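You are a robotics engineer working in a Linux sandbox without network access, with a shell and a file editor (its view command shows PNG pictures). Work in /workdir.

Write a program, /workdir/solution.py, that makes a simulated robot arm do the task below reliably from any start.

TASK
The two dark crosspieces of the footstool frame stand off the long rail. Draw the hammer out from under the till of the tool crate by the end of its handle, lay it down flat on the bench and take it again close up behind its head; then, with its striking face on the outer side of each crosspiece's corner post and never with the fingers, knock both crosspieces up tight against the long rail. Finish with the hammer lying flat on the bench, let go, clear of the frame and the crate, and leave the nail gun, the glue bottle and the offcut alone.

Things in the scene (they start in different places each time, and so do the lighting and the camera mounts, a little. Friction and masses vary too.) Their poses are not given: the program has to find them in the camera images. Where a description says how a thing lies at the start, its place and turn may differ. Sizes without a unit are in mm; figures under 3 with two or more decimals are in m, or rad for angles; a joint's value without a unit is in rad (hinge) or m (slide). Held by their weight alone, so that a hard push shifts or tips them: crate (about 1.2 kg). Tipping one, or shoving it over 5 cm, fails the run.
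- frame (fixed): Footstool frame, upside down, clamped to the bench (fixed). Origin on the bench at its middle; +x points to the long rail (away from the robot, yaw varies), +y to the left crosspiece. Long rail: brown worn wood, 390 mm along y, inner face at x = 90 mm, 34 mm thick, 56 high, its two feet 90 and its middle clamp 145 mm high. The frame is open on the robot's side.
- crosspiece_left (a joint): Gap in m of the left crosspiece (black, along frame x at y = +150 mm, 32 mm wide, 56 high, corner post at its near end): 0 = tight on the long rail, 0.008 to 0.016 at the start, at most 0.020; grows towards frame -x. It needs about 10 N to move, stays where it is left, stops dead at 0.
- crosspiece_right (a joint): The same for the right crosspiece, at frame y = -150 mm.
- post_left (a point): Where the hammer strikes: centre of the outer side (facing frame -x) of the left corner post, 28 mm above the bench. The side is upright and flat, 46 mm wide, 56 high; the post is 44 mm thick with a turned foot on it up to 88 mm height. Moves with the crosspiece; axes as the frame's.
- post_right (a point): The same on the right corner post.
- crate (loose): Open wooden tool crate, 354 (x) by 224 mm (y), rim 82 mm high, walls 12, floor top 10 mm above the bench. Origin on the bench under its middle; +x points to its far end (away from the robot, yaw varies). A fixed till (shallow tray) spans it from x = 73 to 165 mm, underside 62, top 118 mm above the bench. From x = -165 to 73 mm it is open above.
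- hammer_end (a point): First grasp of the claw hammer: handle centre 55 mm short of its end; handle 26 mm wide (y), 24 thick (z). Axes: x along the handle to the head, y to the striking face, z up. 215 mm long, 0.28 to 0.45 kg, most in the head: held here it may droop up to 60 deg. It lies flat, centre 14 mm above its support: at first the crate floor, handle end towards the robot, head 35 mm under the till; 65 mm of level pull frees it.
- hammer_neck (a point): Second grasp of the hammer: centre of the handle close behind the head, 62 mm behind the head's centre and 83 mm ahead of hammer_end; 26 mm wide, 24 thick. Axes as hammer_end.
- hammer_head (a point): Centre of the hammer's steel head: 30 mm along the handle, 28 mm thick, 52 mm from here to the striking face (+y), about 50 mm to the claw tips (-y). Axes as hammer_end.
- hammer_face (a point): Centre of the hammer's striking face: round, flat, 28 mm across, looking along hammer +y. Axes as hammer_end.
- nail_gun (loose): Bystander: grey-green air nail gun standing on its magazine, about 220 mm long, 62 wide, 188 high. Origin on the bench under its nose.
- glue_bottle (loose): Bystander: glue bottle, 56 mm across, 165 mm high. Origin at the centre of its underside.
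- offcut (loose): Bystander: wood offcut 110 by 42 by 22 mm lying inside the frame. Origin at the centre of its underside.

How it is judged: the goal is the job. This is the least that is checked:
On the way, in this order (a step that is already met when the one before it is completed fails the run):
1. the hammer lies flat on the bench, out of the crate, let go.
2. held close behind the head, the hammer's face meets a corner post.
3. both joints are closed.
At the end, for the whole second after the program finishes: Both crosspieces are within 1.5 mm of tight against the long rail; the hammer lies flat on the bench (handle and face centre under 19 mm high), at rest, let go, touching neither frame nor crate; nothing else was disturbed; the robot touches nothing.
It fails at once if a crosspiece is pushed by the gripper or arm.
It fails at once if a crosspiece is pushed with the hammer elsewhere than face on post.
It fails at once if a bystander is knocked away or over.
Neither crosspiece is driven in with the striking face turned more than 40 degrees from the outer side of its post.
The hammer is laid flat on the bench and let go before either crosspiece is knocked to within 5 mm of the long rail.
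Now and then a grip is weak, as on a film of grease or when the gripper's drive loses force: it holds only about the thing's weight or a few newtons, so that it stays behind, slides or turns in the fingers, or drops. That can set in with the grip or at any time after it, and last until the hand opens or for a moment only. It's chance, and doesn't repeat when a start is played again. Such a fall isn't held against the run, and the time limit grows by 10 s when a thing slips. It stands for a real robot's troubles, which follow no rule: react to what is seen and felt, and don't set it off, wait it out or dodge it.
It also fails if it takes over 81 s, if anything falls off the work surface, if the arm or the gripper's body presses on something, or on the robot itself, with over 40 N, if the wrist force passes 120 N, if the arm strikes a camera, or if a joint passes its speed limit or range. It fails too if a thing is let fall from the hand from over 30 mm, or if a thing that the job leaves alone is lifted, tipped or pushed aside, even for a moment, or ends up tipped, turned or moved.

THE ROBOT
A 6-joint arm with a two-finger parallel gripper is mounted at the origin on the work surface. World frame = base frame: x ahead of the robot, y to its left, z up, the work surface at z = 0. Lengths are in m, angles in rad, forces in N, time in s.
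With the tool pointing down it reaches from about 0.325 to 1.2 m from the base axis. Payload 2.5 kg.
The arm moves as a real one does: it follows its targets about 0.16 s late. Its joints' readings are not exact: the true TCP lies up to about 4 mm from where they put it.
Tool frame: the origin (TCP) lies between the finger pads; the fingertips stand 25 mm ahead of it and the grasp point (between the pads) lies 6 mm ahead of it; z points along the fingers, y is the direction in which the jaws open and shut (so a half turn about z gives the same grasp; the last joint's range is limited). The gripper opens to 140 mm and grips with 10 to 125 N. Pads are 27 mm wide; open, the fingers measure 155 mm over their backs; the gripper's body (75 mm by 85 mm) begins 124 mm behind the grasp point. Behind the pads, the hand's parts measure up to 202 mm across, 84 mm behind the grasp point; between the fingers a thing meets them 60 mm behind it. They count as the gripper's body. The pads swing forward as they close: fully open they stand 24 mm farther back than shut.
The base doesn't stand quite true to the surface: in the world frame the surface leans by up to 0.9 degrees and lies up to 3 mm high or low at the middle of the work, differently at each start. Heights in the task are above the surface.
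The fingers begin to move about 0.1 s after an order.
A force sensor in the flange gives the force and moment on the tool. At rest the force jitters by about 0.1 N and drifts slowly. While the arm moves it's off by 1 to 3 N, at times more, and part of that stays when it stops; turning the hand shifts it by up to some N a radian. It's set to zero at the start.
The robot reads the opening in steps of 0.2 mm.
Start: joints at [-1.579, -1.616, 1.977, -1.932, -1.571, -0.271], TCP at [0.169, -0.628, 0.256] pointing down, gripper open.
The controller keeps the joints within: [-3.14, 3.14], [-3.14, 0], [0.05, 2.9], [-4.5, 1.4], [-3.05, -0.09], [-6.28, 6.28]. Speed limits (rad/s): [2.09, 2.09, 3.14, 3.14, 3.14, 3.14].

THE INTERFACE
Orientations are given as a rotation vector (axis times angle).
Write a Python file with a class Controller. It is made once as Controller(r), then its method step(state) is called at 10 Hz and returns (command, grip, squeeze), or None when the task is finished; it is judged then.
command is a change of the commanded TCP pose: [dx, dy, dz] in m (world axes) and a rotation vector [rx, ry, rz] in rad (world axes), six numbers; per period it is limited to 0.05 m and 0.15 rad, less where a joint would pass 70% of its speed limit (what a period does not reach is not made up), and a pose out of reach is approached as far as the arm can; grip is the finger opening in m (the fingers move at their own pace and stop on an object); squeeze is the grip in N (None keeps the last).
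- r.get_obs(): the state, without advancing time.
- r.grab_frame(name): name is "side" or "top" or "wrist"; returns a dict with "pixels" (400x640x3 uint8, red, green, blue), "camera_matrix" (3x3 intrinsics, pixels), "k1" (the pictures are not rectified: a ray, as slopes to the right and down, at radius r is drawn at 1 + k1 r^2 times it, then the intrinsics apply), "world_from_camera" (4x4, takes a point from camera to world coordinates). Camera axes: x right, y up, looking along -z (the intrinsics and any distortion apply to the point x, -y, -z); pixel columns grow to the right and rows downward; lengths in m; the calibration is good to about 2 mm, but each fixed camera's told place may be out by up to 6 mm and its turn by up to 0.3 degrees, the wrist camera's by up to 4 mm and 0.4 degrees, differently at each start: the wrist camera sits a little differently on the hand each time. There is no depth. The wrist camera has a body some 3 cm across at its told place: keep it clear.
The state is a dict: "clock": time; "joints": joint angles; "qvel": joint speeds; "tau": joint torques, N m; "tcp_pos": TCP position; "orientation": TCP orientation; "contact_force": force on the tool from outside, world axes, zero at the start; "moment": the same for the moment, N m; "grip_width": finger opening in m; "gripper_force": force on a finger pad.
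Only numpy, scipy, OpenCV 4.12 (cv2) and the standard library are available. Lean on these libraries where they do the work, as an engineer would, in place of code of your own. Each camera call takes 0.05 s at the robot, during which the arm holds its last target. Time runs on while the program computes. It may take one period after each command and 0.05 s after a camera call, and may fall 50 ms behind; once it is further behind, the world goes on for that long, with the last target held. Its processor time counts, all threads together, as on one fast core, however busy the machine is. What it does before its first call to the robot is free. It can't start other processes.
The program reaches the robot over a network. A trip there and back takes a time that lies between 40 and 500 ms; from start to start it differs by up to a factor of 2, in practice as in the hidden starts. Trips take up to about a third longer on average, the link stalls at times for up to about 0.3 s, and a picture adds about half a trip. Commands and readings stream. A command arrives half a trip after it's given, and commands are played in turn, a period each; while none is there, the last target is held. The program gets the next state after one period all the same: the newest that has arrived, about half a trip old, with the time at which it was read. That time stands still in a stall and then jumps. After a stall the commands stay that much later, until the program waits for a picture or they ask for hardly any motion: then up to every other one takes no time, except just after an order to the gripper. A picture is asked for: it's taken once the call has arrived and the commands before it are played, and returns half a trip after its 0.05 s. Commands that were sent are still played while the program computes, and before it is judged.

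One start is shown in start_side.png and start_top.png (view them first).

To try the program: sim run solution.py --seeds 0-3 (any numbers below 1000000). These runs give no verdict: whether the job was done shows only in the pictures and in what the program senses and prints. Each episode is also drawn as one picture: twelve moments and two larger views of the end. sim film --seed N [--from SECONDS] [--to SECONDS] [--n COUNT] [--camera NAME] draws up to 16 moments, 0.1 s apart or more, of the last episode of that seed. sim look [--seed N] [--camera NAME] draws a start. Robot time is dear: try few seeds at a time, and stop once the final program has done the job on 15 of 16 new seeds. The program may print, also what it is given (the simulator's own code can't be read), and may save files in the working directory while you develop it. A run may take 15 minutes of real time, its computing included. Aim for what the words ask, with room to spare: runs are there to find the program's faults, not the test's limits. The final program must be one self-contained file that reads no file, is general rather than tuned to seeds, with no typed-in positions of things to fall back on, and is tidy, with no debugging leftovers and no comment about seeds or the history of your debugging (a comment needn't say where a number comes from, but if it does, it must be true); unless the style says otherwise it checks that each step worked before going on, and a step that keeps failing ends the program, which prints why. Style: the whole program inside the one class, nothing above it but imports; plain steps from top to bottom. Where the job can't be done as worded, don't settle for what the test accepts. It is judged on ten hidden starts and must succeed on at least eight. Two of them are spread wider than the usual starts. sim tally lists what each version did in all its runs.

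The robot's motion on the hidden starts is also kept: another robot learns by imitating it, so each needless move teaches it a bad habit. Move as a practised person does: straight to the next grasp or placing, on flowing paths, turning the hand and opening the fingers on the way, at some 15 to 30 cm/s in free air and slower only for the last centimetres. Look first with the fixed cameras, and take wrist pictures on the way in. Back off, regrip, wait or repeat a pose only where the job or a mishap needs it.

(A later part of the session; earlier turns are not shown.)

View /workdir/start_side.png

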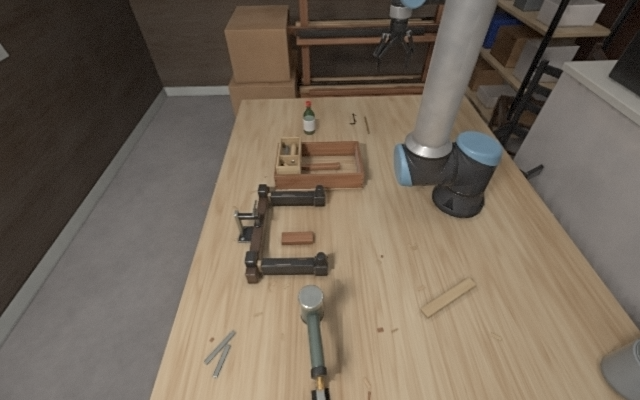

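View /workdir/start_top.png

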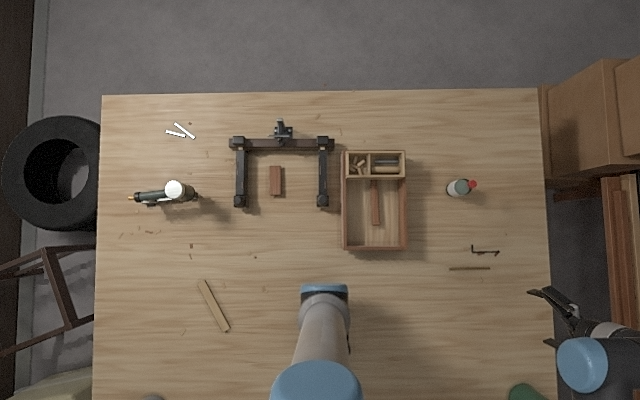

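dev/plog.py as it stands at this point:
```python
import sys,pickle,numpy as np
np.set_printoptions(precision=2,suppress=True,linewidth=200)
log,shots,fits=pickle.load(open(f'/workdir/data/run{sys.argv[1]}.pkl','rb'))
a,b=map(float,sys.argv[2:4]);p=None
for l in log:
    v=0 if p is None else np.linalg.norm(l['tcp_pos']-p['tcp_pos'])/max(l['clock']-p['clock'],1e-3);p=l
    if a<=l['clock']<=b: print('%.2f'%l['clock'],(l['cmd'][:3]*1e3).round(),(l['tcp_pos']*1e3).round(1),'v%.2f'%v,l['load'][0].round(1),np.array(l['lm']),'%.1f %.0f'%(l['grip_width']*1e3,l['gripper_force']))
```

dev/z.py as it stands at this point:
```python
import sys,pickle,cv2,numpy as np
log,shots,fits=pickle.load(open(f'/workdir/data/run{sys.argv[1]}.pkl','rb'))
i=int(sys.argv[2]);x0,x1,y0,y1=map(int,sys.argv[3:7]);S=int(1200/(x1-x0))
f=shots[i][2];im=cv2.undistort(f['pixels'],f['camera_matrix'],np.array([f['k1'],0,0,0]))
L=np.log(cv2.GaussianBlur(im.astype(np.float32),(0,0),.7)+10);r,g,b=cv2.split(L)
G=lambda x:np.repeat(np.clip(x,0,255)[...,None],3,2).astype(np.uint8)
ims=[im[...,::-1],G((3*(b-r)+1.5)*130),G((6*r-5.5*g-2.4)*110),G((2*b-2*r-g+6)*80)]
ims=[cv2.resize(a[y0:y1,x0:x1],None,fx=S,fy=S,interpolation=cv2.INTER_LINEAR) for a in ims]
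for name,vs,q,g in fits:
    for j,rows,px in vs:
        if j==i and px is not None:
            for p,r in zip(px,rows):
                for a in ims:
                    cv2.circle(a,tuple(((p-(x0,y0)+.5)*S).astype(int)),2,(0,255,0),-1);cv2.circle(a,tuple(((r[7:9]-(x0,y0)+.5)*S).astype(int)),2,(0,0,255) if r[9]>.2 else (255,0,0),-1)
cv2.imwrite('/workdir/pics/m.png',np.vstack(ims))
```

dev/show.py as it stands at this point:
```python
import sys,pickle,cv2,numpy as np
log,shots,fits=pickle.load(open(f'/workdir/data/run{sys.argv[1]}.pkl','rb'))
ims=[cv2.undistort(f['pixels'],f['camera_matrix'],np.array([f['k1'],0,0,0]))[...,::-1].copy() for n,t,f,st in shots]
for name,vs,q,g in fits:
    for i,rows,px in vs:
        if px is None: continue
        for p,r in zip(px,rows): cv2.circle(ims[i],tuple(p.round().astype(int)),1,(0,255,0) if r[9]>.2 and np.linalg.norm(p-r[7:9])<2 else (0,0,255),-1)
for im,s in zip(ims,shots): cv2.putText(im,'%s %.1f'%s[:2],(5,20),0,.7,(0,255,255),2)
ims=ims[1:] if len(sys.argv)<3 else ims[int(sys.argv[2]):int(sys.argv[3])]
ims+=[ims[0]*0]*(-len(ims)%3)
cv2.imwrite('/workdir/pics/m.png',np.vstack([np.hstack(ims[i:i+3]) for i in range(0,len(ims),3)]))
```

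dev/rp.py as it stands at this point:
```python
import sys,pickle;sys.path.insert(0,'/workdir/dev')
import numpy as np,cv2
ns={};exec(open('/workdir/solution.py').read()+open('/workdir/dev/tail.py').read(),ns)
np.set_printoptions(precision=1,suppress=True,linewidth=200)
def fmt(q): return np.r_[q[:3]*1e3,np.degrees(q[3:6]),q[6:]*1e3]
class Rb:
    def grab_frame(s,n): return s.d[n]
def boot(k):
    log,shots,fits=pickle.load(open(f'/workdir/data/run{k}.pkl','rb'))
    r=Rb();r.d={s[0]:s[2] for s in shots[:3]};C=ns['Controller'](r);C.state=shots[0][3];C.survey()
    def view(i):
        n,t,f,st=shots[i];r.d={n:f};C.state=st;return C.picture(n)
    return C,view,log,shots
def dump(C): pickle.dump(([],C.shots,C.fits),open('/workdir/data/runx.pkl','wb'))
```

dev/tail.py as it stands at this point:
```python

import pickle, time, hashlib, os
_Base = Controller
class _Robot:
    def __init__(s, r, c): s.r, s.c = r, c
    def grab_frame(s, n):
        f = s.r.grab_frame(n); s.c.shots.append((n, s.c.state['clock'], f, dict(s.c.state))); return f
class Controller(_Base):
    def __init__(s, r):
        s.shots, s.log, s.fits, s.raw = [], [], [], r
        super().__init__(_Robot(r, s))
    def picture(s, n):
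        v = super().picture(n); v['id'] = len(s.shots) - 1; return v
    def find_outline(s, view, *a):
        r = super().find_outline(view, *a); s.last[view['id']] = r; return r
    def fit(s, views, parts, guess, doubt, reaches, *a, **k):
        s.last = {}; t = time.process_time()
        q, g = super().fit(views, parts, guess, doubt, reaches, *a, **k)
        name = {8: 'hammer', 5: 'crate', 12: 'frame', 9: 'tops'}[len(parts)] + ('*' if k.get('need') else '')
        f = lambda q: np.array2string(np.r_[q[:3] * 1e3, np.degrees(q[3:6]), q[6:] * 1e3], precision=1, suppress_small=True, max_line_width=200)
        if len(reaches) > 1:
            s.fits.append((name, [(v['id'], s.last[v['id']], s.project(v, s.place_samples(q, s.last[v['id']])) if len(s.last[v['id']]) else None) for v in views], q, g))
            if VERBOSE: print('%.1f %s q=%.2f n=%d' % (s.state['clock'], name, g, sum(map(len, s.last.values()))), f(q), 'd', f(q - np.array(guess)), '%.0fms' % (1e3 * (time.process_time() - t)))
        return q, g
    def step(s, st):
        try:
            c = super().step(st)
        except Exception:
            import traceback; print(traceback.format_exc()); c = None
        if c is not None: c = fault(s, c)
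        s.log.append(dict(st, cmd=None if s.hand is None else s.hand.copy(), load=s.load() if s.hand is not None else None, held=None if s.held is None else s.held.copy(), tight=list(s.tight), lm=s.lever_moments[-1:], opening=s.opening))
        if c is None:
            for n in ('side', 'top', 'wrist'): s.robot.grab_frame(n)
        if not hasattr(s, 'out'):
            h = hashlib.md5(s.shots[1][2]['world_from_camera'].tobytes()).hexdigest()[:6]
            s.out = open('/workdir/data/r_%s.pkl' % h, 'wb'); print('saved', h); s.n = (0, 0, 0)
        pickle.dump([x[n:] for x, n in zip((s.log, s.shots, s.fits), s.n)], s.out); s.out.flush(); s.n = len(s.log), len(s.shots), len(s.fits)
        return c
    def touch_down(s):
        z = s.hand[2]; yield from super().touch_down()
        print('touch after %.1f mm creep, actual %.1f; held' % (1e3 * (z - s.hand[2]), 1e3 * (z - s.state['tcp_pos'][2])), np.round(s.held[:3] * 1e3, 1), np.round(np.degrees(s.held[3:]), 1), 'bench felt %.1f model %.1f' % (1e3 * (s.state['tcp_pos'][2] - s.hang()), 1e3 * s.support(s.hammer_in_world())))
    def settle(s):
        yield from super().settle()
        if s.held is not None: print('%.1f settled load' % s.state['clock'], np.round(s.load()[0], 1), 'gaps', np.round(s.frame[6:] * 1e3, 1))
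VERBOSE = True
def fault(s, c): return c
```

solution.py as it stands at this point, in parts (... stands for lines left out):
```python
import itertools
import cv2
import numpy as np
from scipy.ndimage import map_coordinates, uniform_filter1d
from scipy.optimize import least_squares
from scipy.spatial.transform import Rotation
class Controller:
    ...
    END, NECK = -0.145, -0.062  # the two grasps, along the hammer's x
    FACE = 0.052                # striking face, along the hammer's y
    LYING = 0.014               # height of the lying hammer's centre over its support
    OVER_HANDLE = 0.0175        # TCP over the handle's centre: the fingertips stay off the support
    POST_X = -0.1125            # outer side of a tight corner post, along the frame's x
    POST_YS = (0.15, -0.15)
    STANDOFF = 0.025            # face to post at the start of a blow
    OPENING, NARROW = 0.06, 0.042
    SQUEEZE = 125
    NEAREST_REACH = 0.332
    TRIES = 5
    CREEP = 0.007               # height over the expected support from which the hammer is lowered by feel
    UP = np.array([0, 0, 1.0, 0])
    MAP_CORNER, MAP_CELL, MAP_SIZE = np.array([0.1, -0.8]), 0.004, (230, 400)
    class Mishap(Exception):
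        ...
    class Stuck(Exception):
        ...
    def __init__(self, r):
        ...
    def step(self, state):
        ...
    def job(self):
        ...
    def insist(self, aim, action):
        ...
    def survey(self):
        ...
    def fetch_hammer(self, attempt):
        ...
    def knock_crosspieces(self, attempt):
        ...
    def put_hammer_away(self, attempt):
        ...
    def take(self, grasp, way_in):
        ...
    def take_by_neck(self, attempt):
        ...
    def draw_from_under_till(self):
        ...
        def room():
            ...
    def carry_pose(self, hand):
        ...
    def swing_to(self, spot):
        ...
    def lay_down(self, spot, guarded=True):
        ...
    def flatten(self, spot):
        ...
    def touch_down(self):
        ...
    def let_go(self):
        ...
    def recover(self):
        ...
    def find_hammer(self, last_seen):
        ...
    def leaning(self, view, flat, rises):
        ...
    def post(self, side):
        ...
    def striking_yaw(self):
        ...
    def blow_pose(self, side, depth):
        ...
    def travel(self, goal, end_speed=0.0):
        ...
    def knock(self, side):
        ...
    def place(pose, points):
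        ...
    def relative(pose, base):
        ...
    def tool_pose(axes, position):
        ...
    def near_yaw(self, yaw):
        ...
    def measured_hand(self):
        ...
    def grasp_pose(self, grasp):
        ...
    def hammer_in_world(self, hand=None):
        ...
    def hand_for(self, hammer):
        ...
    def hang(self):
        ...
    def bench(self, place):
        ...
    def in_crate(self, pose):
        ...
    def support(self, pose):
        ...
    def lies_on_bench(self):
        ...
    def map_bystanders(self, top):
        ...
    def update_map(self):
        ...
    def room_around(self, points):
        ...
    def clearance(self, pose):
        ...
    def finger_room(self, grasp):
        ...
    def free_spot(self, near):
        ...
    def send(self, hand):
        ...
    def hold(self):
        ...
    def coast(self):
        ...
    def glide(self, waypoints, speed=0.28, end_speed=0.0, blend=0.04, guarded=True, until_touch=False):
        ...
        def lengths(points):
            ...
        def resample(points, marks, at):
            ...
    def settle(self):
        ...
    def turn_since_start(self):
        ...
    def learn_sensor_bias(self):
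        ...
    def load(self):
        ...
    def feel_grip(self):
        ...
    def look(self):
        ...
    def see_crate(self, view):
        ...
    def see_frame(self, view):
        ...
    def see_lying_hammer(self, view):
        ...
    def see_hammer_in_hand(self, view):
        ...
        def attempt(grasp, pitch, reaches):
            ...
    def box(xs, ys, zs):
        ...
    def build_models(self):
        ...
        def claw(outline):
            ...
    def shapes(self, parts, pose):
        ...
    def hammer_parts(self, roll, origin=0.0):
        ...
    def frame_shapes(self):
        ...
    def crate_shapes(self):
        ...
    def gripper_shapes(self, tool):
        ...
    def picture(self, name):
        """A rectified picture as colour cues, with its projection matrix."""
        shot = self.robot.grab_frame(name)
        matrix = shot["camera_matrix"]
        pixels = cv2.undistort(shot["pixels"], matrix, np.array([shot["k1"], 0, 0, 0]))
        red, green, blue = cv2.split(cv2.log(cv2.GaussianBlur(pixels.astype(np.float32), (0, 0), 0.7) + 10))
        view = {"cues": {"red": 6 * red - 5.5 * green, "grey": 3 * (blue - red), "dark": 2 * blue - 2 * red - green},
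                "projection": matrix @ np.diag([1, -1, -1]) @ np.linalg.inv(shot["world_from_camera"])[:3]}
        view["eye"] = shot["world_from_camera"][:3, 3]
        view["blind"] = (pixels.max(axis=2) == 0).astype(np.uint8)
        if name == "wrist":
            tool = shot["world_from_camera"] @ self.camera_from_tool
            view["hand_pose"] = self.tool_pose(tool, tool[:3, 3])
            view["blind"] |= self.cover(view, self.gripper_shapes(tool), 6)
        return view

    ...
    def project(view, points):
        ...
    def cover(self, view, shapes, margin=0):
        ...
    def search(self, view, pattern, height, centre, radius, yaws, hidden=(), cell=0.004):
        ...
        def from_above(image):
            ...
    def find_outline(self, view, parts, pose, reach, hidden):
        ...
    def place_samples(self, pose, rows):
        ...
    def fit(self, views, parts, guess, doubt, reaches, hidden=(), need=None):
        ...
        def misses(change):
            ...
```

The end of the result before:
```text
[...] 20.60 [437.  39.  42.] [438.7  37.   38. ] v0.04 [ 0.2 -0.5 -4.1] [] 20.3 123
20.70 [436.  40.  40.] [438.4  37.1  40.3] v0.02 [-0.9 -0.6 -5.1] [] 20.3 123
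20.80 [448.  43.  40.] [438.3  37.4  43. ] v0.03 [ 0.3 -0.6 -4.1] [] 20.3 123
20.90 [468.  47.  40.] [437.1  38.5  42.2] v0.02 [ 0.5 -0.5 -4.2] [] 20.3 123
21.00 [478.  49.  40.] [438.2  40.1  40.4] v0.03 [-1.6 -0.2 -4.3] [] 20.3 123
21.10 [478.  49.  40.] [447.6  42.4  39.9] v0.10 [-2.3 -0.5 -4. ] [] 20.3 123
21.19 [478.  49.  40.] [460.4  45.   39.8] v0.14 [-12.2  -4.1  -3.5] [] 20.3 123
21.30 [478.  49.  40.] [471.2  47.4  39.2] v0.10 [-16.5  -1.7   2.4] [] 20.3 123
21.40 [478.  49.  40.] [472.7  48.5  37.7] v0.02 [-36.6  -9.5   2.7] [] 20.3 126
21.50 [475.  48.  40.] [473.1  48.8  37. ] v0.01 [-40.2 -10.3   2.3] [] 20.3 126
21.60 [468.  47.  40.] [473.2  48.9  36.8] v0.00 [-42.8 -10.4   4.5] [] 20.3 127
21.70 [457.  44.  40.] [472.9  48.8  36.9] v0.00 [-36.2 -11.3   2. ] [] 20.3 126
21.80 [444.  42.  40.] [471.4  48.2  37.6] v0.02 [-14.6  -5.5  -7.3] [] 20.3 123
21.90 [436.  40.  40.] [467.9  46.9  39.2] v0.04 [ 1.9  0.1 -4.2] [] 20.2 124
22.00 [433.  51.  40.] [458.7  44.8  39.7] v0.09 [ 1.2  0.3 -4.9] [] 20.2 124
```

```bash
cd /workdir; python3 dev/plog.py 6 4 5; python3 dev/z.py 6 3 130 450 60 340; python3 - <<'E'
import cv2
a=cv2.imread('/workdir/pics/m.png');h=a.shape[0]//4;cv2.imwrite('/workdir/pics/m2.png',cv2.hconcat([a[:h],a[2*h:3*h]]))
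E
python3 dev/z.py 3 3 130 450 60 340; python3 - <<'E'
import cv2
a=cv2.imread('/workdir/pics/m.png');h=a.shape[0]//4;cv2.imwrite('/workdir/pics/m2.png',cv2.vconcat([cv2.imread('/workdir/pics/m2.png'),cv2.hconcat([a[:h],a[2*h:3*h]])]))
E
python3 dev/plog.py 4 13.5 20;  grep -A22 "seed 4: ran" /tmp/out.txt | grep "hammer\*"; python3 dev/show.py 4 7 13
```

View /workdir/pics/m2.png

View /workdir/pics/m.png

```text
4.03 [ 524. -352.   57.] [ 520.2 -353.6  118. ] v0.17 [-6.6 -2.5  0.4] [] 60.0 0
4.13 [ 524. -352.   44.] [ 521.8 -353.2  100.3] v0.18 [-6.6 -1.8  0.2] [] 60.0 0
4.23 [ 524. -352.   35.] [ 523.  -352.9   82.4] v0.18 [-6.3 -1.6  0.6] [] 60.0 0
4.33 [ 524. -352.   32.] [ 523.5 -352.7   66.5] v0.17 [-6.9 -1.7  0.8] [] 60.0 0
4.43 [ 524. -352.   32.] [ 523.6 -352.5   50.8] v0.14 [-6.4 -1.4  0.5] [] 60.0 0
4.53 [ 524. -352.   32.] [ 523.6 -352.4   40.6] v0.10 [-7.5 -2.  -0. ] [] 60.0 0
4.63 [ 524. -352.   32.] [ 523.7 -352.9   35.4] v0.05 [-34.9  22.8  78.6] [] 60.0 40
13.58 [472. 108.  31.] [471.8 108.   31.5] v0.00 [1.  1.1 0.8] [0.48] 31.3 0
13.68 [472. 108.  34.] [472.6 107.9  32.1] v0.01 [-0.4  1.9 12.1] [] 20.7 123
13.78 [472. 108.  38.] [472.6 108.   32.1] v0.00 [-0.6  2.  12.7] [] 20.7 123
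13.88 [472. 108.  46.] [472.3 108.   32.2] v0.00 [ 1.3  1.1 -1. ] [] 20.7 122
13.98 [472. 108.  51.] [471.7 108.   33.8] v0.02 [ 1.2  0.4 -2. ] [] 20.5 122
14.24 [473. 108.  48.] [471.8 108.   44.1] v0.04 [ 0.1  0.6 -0.9] [] 18.5 123
14.34 [474. 108.  46.] [471.8 108.   46.3] v0.02 [ 0.3  0.1 -1.2] [] 18.2 123
14.44 [487. 107.  46.] [472.2 108.   48.3] v0.02 [-0.2  0.3  1. ] [] 17.7 123
14.54 [506. 106.  46.] [473.4 107.9  48.1] v0.01 [-7.6  1.2 23.6] [] 17.7 125
14.64 [517. 105.  46.] [476.9 107.7  47.1] v0.04 [-9.4  1.3 23.7] [] 17.7 128
14.74 [517. 105.  46.] [487.  107.   46.7] v0.10 [-9.1  0.3 22.8] [] 17.7 129
14.84 [517. 105.  46.] [501.1 106.1  46.7] v0.14 [-20.    3.   24.9] [] 17.9 129
14.94 [517. 105.  46.] [510.2 105.6  45.8] v0.09 [-17.2  -0.1  23.8] [] 17.9 132
15.04 [517. 105.  46.] [513.5 105.4  45.3] v0.03 [-27.8  -0.4  25.1] [] 17.9 134
15.14 [514. 105.  46.] [513.9 105.5  44.7] v0.01 [-30.4  -0.   25.2] [] 17.9 136
15.24 [507. 106.  46.] [514.  105.5  44.5] v0.00 [-31.3  -0.5  23.8] [] 17.9 137
15.34 [496. 107.  46.] [513.7 105.5  44.5] v0.00 [-18.5  -0.1   9.1] [] 17.9 135
15.44 [483. 107.  46.] [512.1 105.5  45. ] v0.02 [-1.4 -0.2  1.6] [] 17.9 132
15.54 [474. 108.  46.] [507.3 105.8  45.8] v0.05 [ 3.3 -0.6  1.2] [] 17.7 130
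15.63 [475. 119.  46.] [498.8 106.3  45.9] v0.09 [ 2.9 -0.4  1.5] [] 17.7 129
15.74 [476. 136.  46.] [487.1 107.   46. ] v0.11 [2.4 0.1 1.5] [] 17.7 129
15.84 [477. 159.  46.] [479.5 109.7  46.1] v0.08 [ 1.2 -2.9  4.5] [] 17.7 129
15.94 [478. 186.  46.] [476.9 118.5  46.1] v0.09 [ 0.8 -4.1  5.4] [] 17.7 129
16.04 [479. 213.  46.] [476.7 133.6  46. ] v0.15 [-0.2 -4.4  4. ] [] 17.7 129
16.14 [481. 241.  46.] [477.6 154.3  46. ] v0.21 [ 0.4 -3.8  4.7] [] 17.7 129
16.24 [482. 268.  45.] [478.9 179.   46. ] v0.25 [-0.1 -3.   4.6] [] 17.7 129
16.34 [484. 295.  45.] [480.2 205.4  46. ] v0.26 [ 0.6 -2.3  3.3] [] 17.7 129
16.44 [485. 323.  45.] [481.6 232.5  46. ] v0.27 [ 1.2 -2.5  4.8] [] 17.7 129
16.54 [486. 347.  45.] [483.  259.7  46. ] v0.27 [ 0.5 -4.5  6.3] [] 17.7 129
16.64 [487. 365.  45.] [484.4 287.   46. ] v0.27 [ 2.2 -5.1  6.3] [] 17.7 129
16.74 [488. 377.  45.] [485.7 313.7  46. ] v0.27 [ 1.  -3.6  6.1] [] 17.7 129
16.84 [488. 386.  45.] [486.9 337.8  46.1] v0.24 [-0.1 -2.4  8.1] [] 17.7 129
17.10 [490. 394.  48.] [488.4 373.8  46.2] v0.14 [ 0.7 -4.5 12.3] [] 17.7 130
17.20 [493. 402.  51.] [488.6 378.4  46.1] v0.05 [ 1.2 -6.  13.7] [] 17.7 130
17.30 [494. 406.  52.] [488.9 384.9  46.4] v0.06 [-0.  -1.7  2.8] [] 17.7 129
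17.40 [506. 405.  52.] [490.1 392.2  47.8] v0.08 [ 0.9 -2.   0.6] [] 17.7 125
17.50 [524. 404.  52.] [491.9 399.1  50. ] v0.07 [ 0.8 -0.5  1.2] [] 17.4 123
17.60 [534. 404.  52.] [495.3 403.4  51.4] v0.06 [-1.8  0.1  1.2] [] 17.1 123
17.70 [534. 404.  52.] [505.  404.6  51.9] v0.10 [-2.   1.2  1.2] [] 16.9 123
17.80 [534. 404.  52.] [518.6 404.4  52.2] v0.14 [-16.1   1.4  16.1] [] 16.9 124
17.90 [534. 404.  52.] [527.7 404.1  52.1] v0.09 [-14.4   0.7  14.4] [] 16.9 124
18.00 [534. 404.  52.] [531.6 403.8  52.1] v0.04 [-15.3  -0.2  15.8] [] 16.9 124
18.10 [531. 404.  52.] [532.  403.8  51.9] v0.01 [-25.5  -0.7  22.6] [] 16.9 126
18.20 [525. 404.  52.] [532.1 403.8  51.8] v0.00 [-25.7  -0.4  22.3] [] 16.9 127
18.30 [514. 405.  52.] [531.8 403.9  51.8] v0.00 [-17.2   1.1  11.8] [] 16.9 126
18.40 [502. 406.  52.] [530.3 403.8  52. ] v0.02 [-1. -1.  2.] [] 16.7 124
18.50 [494. 406.  52.] [525.4 404.2  52.5] v0.05 [ 3.1 -0.1  1.4] [] 16.7 123
18.60 [483. 407.  50.] [516.5 404.8  52.5] v0.09 [3.1 0.1 1.8] [] 16.6 123
18.70 [473. 407.  47.] [506.2 405.4  52.6] v0.10 [2.2 0.5 2.5] [] 16.6 123
18.80 [473. 407.  50.] [496.8 406.2  52.5] v0.09 [ 5.3 -0.6  8.9] [] 16.6 124
18.90 [473. 407.  50.] [488.3 407.3  52.1] v0.09 [ 9.8 -2.2 24.9] [] 16.6 126
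19.00 [473. 407.  50.] [480.6 407.9  51. ] v0.08 [ 3.5  0.5 12.8] [] 21.2 69
19.10 [473. 407.  54.] [474.8 407.3  49.5] v0.06 [ 0.9  0.1 -0.4] [] 45.3 0
19.20 [473. 407.  63.] [473.5 407.3  49.6] v0.01 [ 1.2  0.4 -0. ] [] 59.9 0
19.30 [473. 407.  79.] [473.1 407.2  50.4] v0.01 [ 1.6  0.2 -0.7] [] 60.0 0
19.40 [473. 407. 100.] [473.  407.2  54.1] v0.04 [ 0.5  0.4 -0.6] [] 60.0 0
19.50 [473. 407. 121.] [472.9 407.2  62.5] v0.08 [ 0.6  0.1 -1.2] [] 60.0 0
19.60 [473. 407. 136.] [473.  407.2  76.3] v0.14 [ 0.3 -0.5 -0.8] [] 60.0 0
19.70 [473. 407. 146.] [473.3 407.3  94.7] v0.18 [ 0.5 -1.1 -0.6] [] 60.0 0
19.80 [473. 407. 150.] [473.5 407.4 114. ] v0.19 [ 0.1  0.7 -0.1] [] 60.0 0
19.90 [473. 407. 153.] [473.6 407.5 130.1] v0.16 [1.2 0.4 0.6] [] 60.0 0
    6.5 hammer* q=0.94 n=150 [ 487.  -200.2   28.3    6.1   -0.8   -0.1] d [ 3.5  1.6  0.1 -0.3 -0.8 -0.1] 23ms
    7.5 hammer* q=0.82 n=151 [ 481.  -201.6  101.8    6.3   -0.9   -0.1] d [ 0.4 -0.2 -0.1  0.1 -0.9 -0. ] 35ms
    10.0 hammer* q=0.75 n=148 [476.5 178.4 121.4 -93.1   0.7  -0. ] d [ 0.2 -0.3 -0.1 -0.1  0.7  0.1] 20ms
    14.2 hammer* q=0.97 n=122 [471.8 108.9  18.8 -93.    2.8  -0. ] d [ 0.1  0.9 -0.3  0.4  2.8 -0. ] 28ms
    17.1 hammer* q=0.91 n=116 [487.7 353.2  27.1 -94.3   5.1  -0.1] d [ 0.1  0.3 -1.5 -0.9  5.1 -0. ] 22ms
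```

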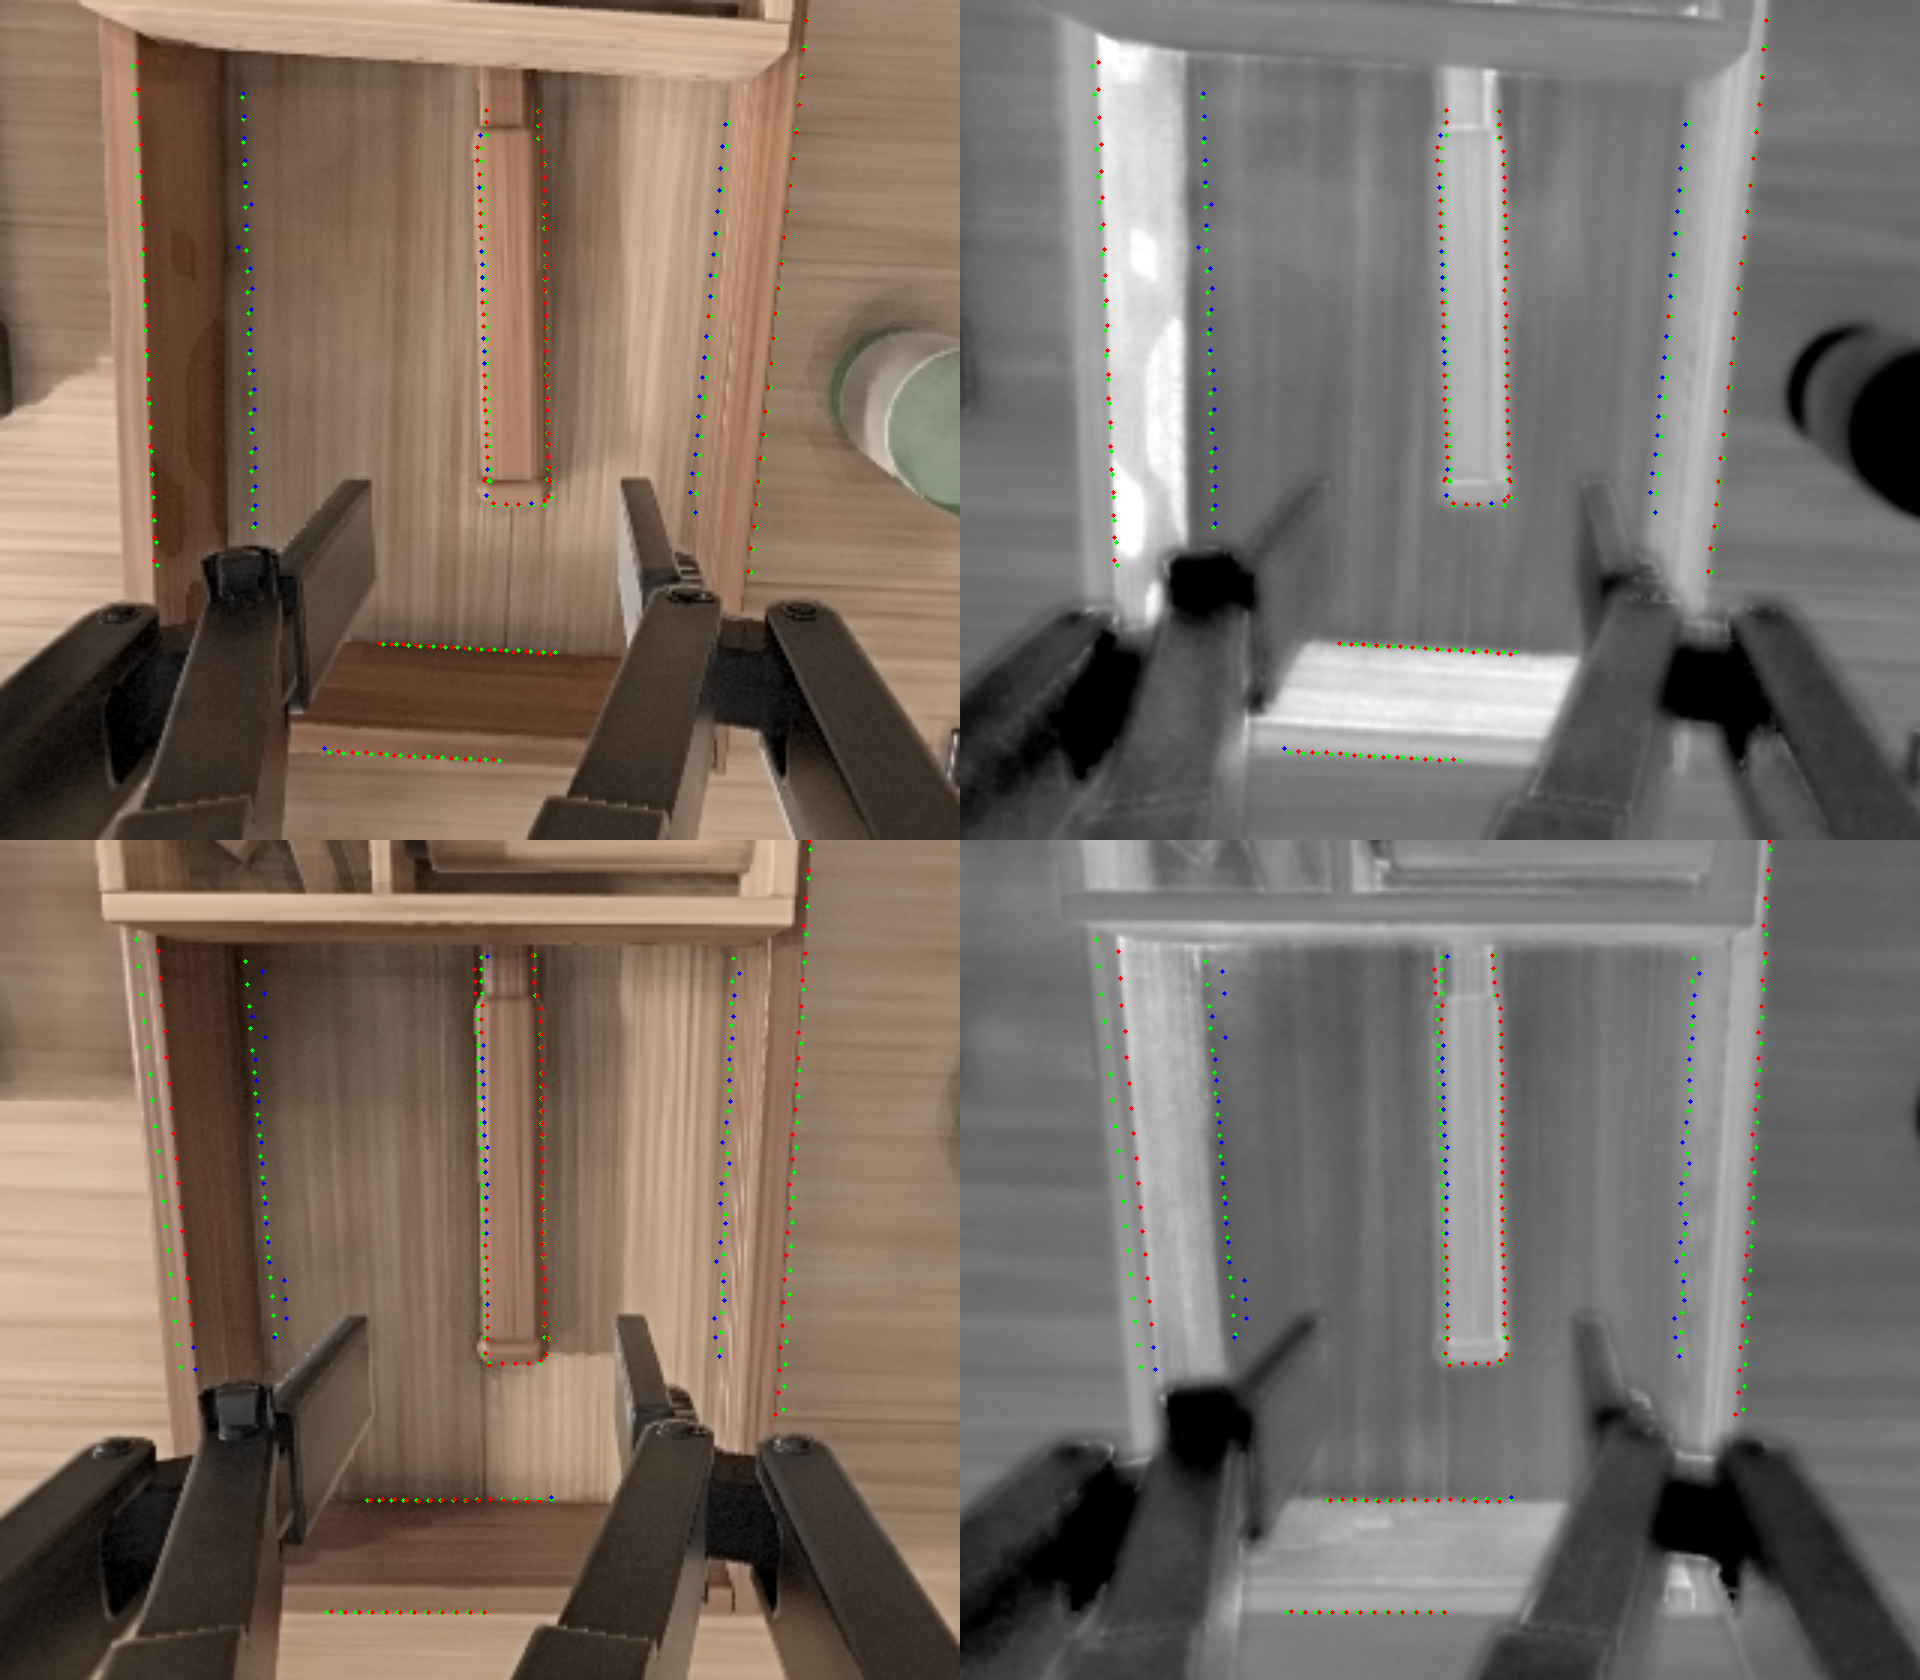

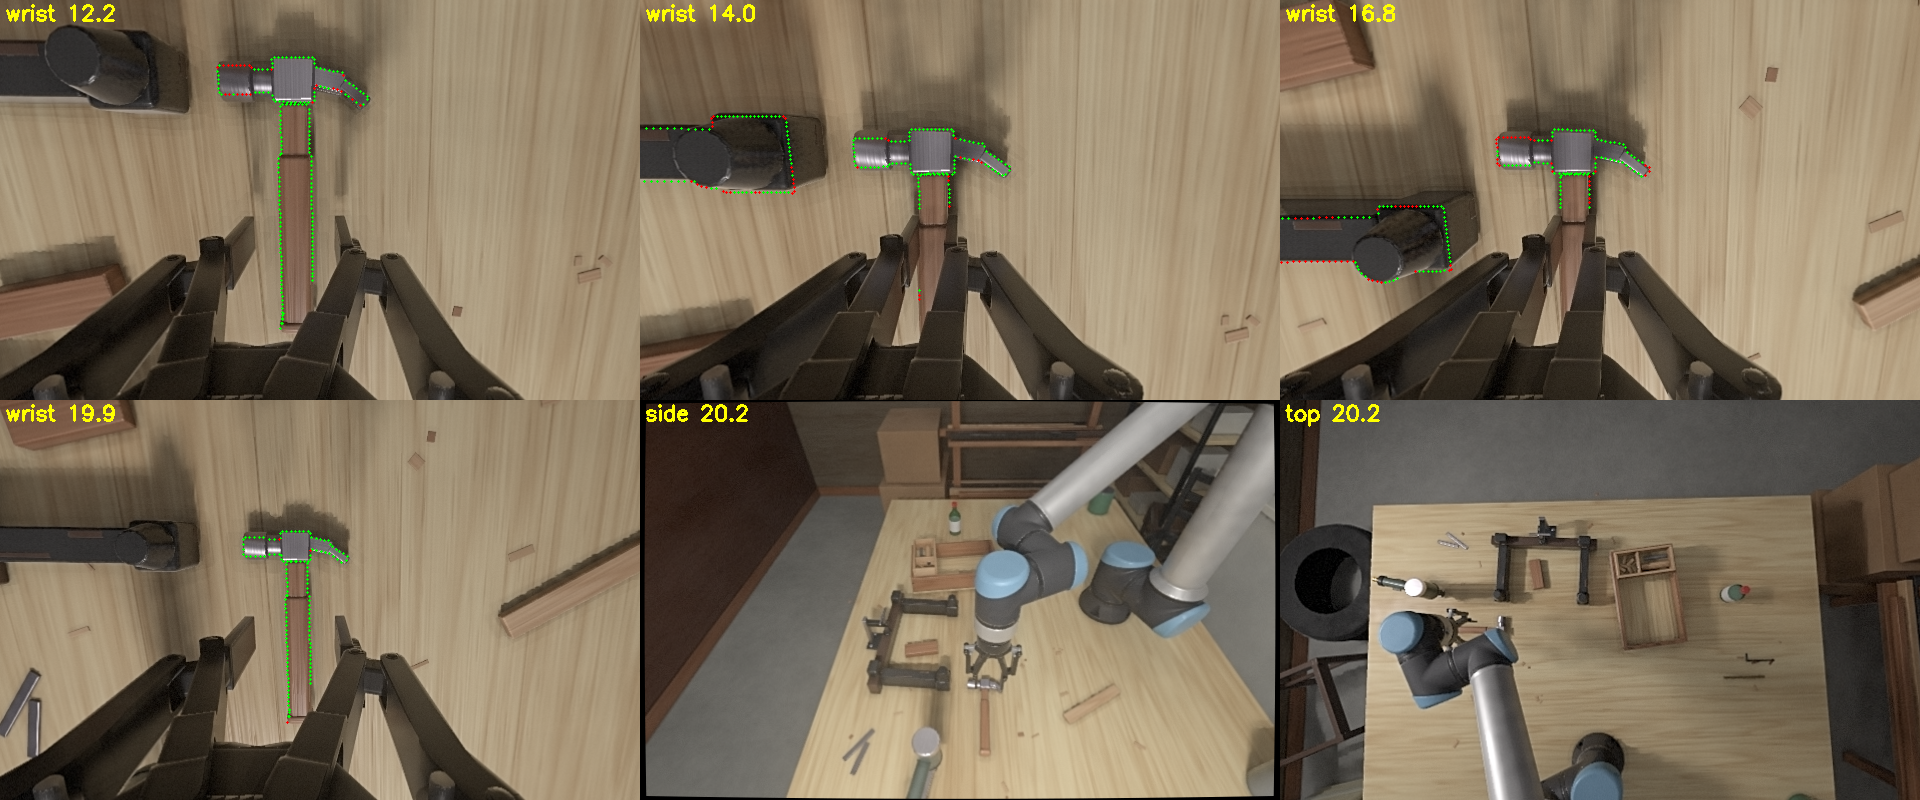

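```bash
cd /workdir; cat > dev/r3.py <<'E'
import rp,sys,numpy as np,cv2
from rp import *
src=open('/workdir/solution.py').read()+open('/workdir/dev/tail.py').read().replace('VERBOSE = True','VERBOSE = False')
old='''        view["eye"] ='''
for cap in (9,.7,.5,.35):
    ns={};exec(src.replace(old,'''        c=view["cues"]["red"];view["cues"]["red"]=np.minimum(c,np.median(c[::8,::8])+%f) if name=="wrist" else c\n'''%cap+old),ns);rp.ns.update(ns)
    print('cap',cap)
    for k in (1,2,3,4,5,6):
        C,view,log,shots=boot(k);v=view(3);c0=C.crate.copy();o=[]
        for d in ([0,0,0],[.006,.006,0],[-.006,-.006,0],[0,.008,.004],[0,-.008,-.004]):
            C.crate=c0+np.r_[d,0,0,0];C.see_crate(v);o.append((C.fits[-1][2][2]*1e3,C.fits[-1][3]*100))
        print(k,np.array(o).T.ravel())
E
python3 dev/r3.py
```

```text
cap 9
1 [ 0.8  0.9  0.7  1.2  0.5 92.3 92.3 92.3 92.3 92.3]
2 [-1.8 -1.8 -6.9 -1.4 -8.9 94.  96.6 67.5 93.2 74.6]
3 [ -7.5  -0.7 -13.1   0.2 -14.4  49.1  70.7  50.9  69.2  53.5]
4 [  0.5   1.2  -4.4   1.7 -11.7  88.7  87.   61.2  87.   74.4]
5 [-5.9 -5.6 -6.  -4.8 -6.6 87.  86.3 86.7 87.  86.3]
6 [ -9.8   4.1 -10.    5.2 -10.5  80.   82.6  81.5  94.9  81. ]
cap 0.7
1 [ 1.5  1.6  1.4  1.9  1.2 92.3 92.3 92.3 92.3 92.3]
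2 [-2.7 -2.4 -2.8 -2.2 -3.2 96.5 95.7 95.7 94.  94. ]
3 [ -2.8  -0.7  -3.6   0.2 -13.1  80.3  72.4  50.   68.4  51.7]
4 [ 0.6  1.2 -0.   1.7 -0.6 87.8 87.  89.7 87.  90.5]
5 [-5.8 -5.5 -6.  -4.8 -6.6 86.3 87.  86.7 87.  86.3]
6 [ 4.2  4.5  3.9  4.9  3.4 95.7 95.7 95.7 95.7 95.7]
cap 0.5
1 [ 2.8  2.9  2.6  3.4  2.2 92.4 92.4 92.3 90.6 92.3]
2 [-2.6 -2.4 -2.8 -2.1 -3.1 93.9 92.4 92.2 92.4 93. ]
3 [-1.5 -0.5 -2.2  0.2 -3.3 75.9 73.5 80.2 69.2 82.2]
4 [ 0.9  1.5  0.3  2.  -0.3 85.3 84.3 87.1 84.3 87.9]
5 [-5.1 -4.6 -5.6 -3.8 -6.2 87.  87.  86.3 81.8 86.3]
6 [ 4.1  4.4  3.7  4.9  3.2 94.9 95.7 94.9 94.9 95.7]
cap 0.35
1 [ 2.9  3.6  2.2  4.5  1.3 83.8 83.1 82.1 83.8 77.8]
2 [-1.7 -1.  -2.3  0.2 -3.  72.8 71.9 71.6 72.6 72.9]
3 [-1.  -0.3 -1.9  0.2 -3.1 68.4 66.7 75.  65.3 73.5]
4 [ 0.5  1.6 -0.4  2.6 -1.7 69.8 68.7 70.2 68.7 67. ]
5 [-3.9 -3.  -4.4 -1.4 -5.2 82.4 77.9 82.3 76.2 82.4]
6 [ 3.9  4.5  3.3  5.5  2.4 84.  84.9 79.8 82.4 79.8]
```

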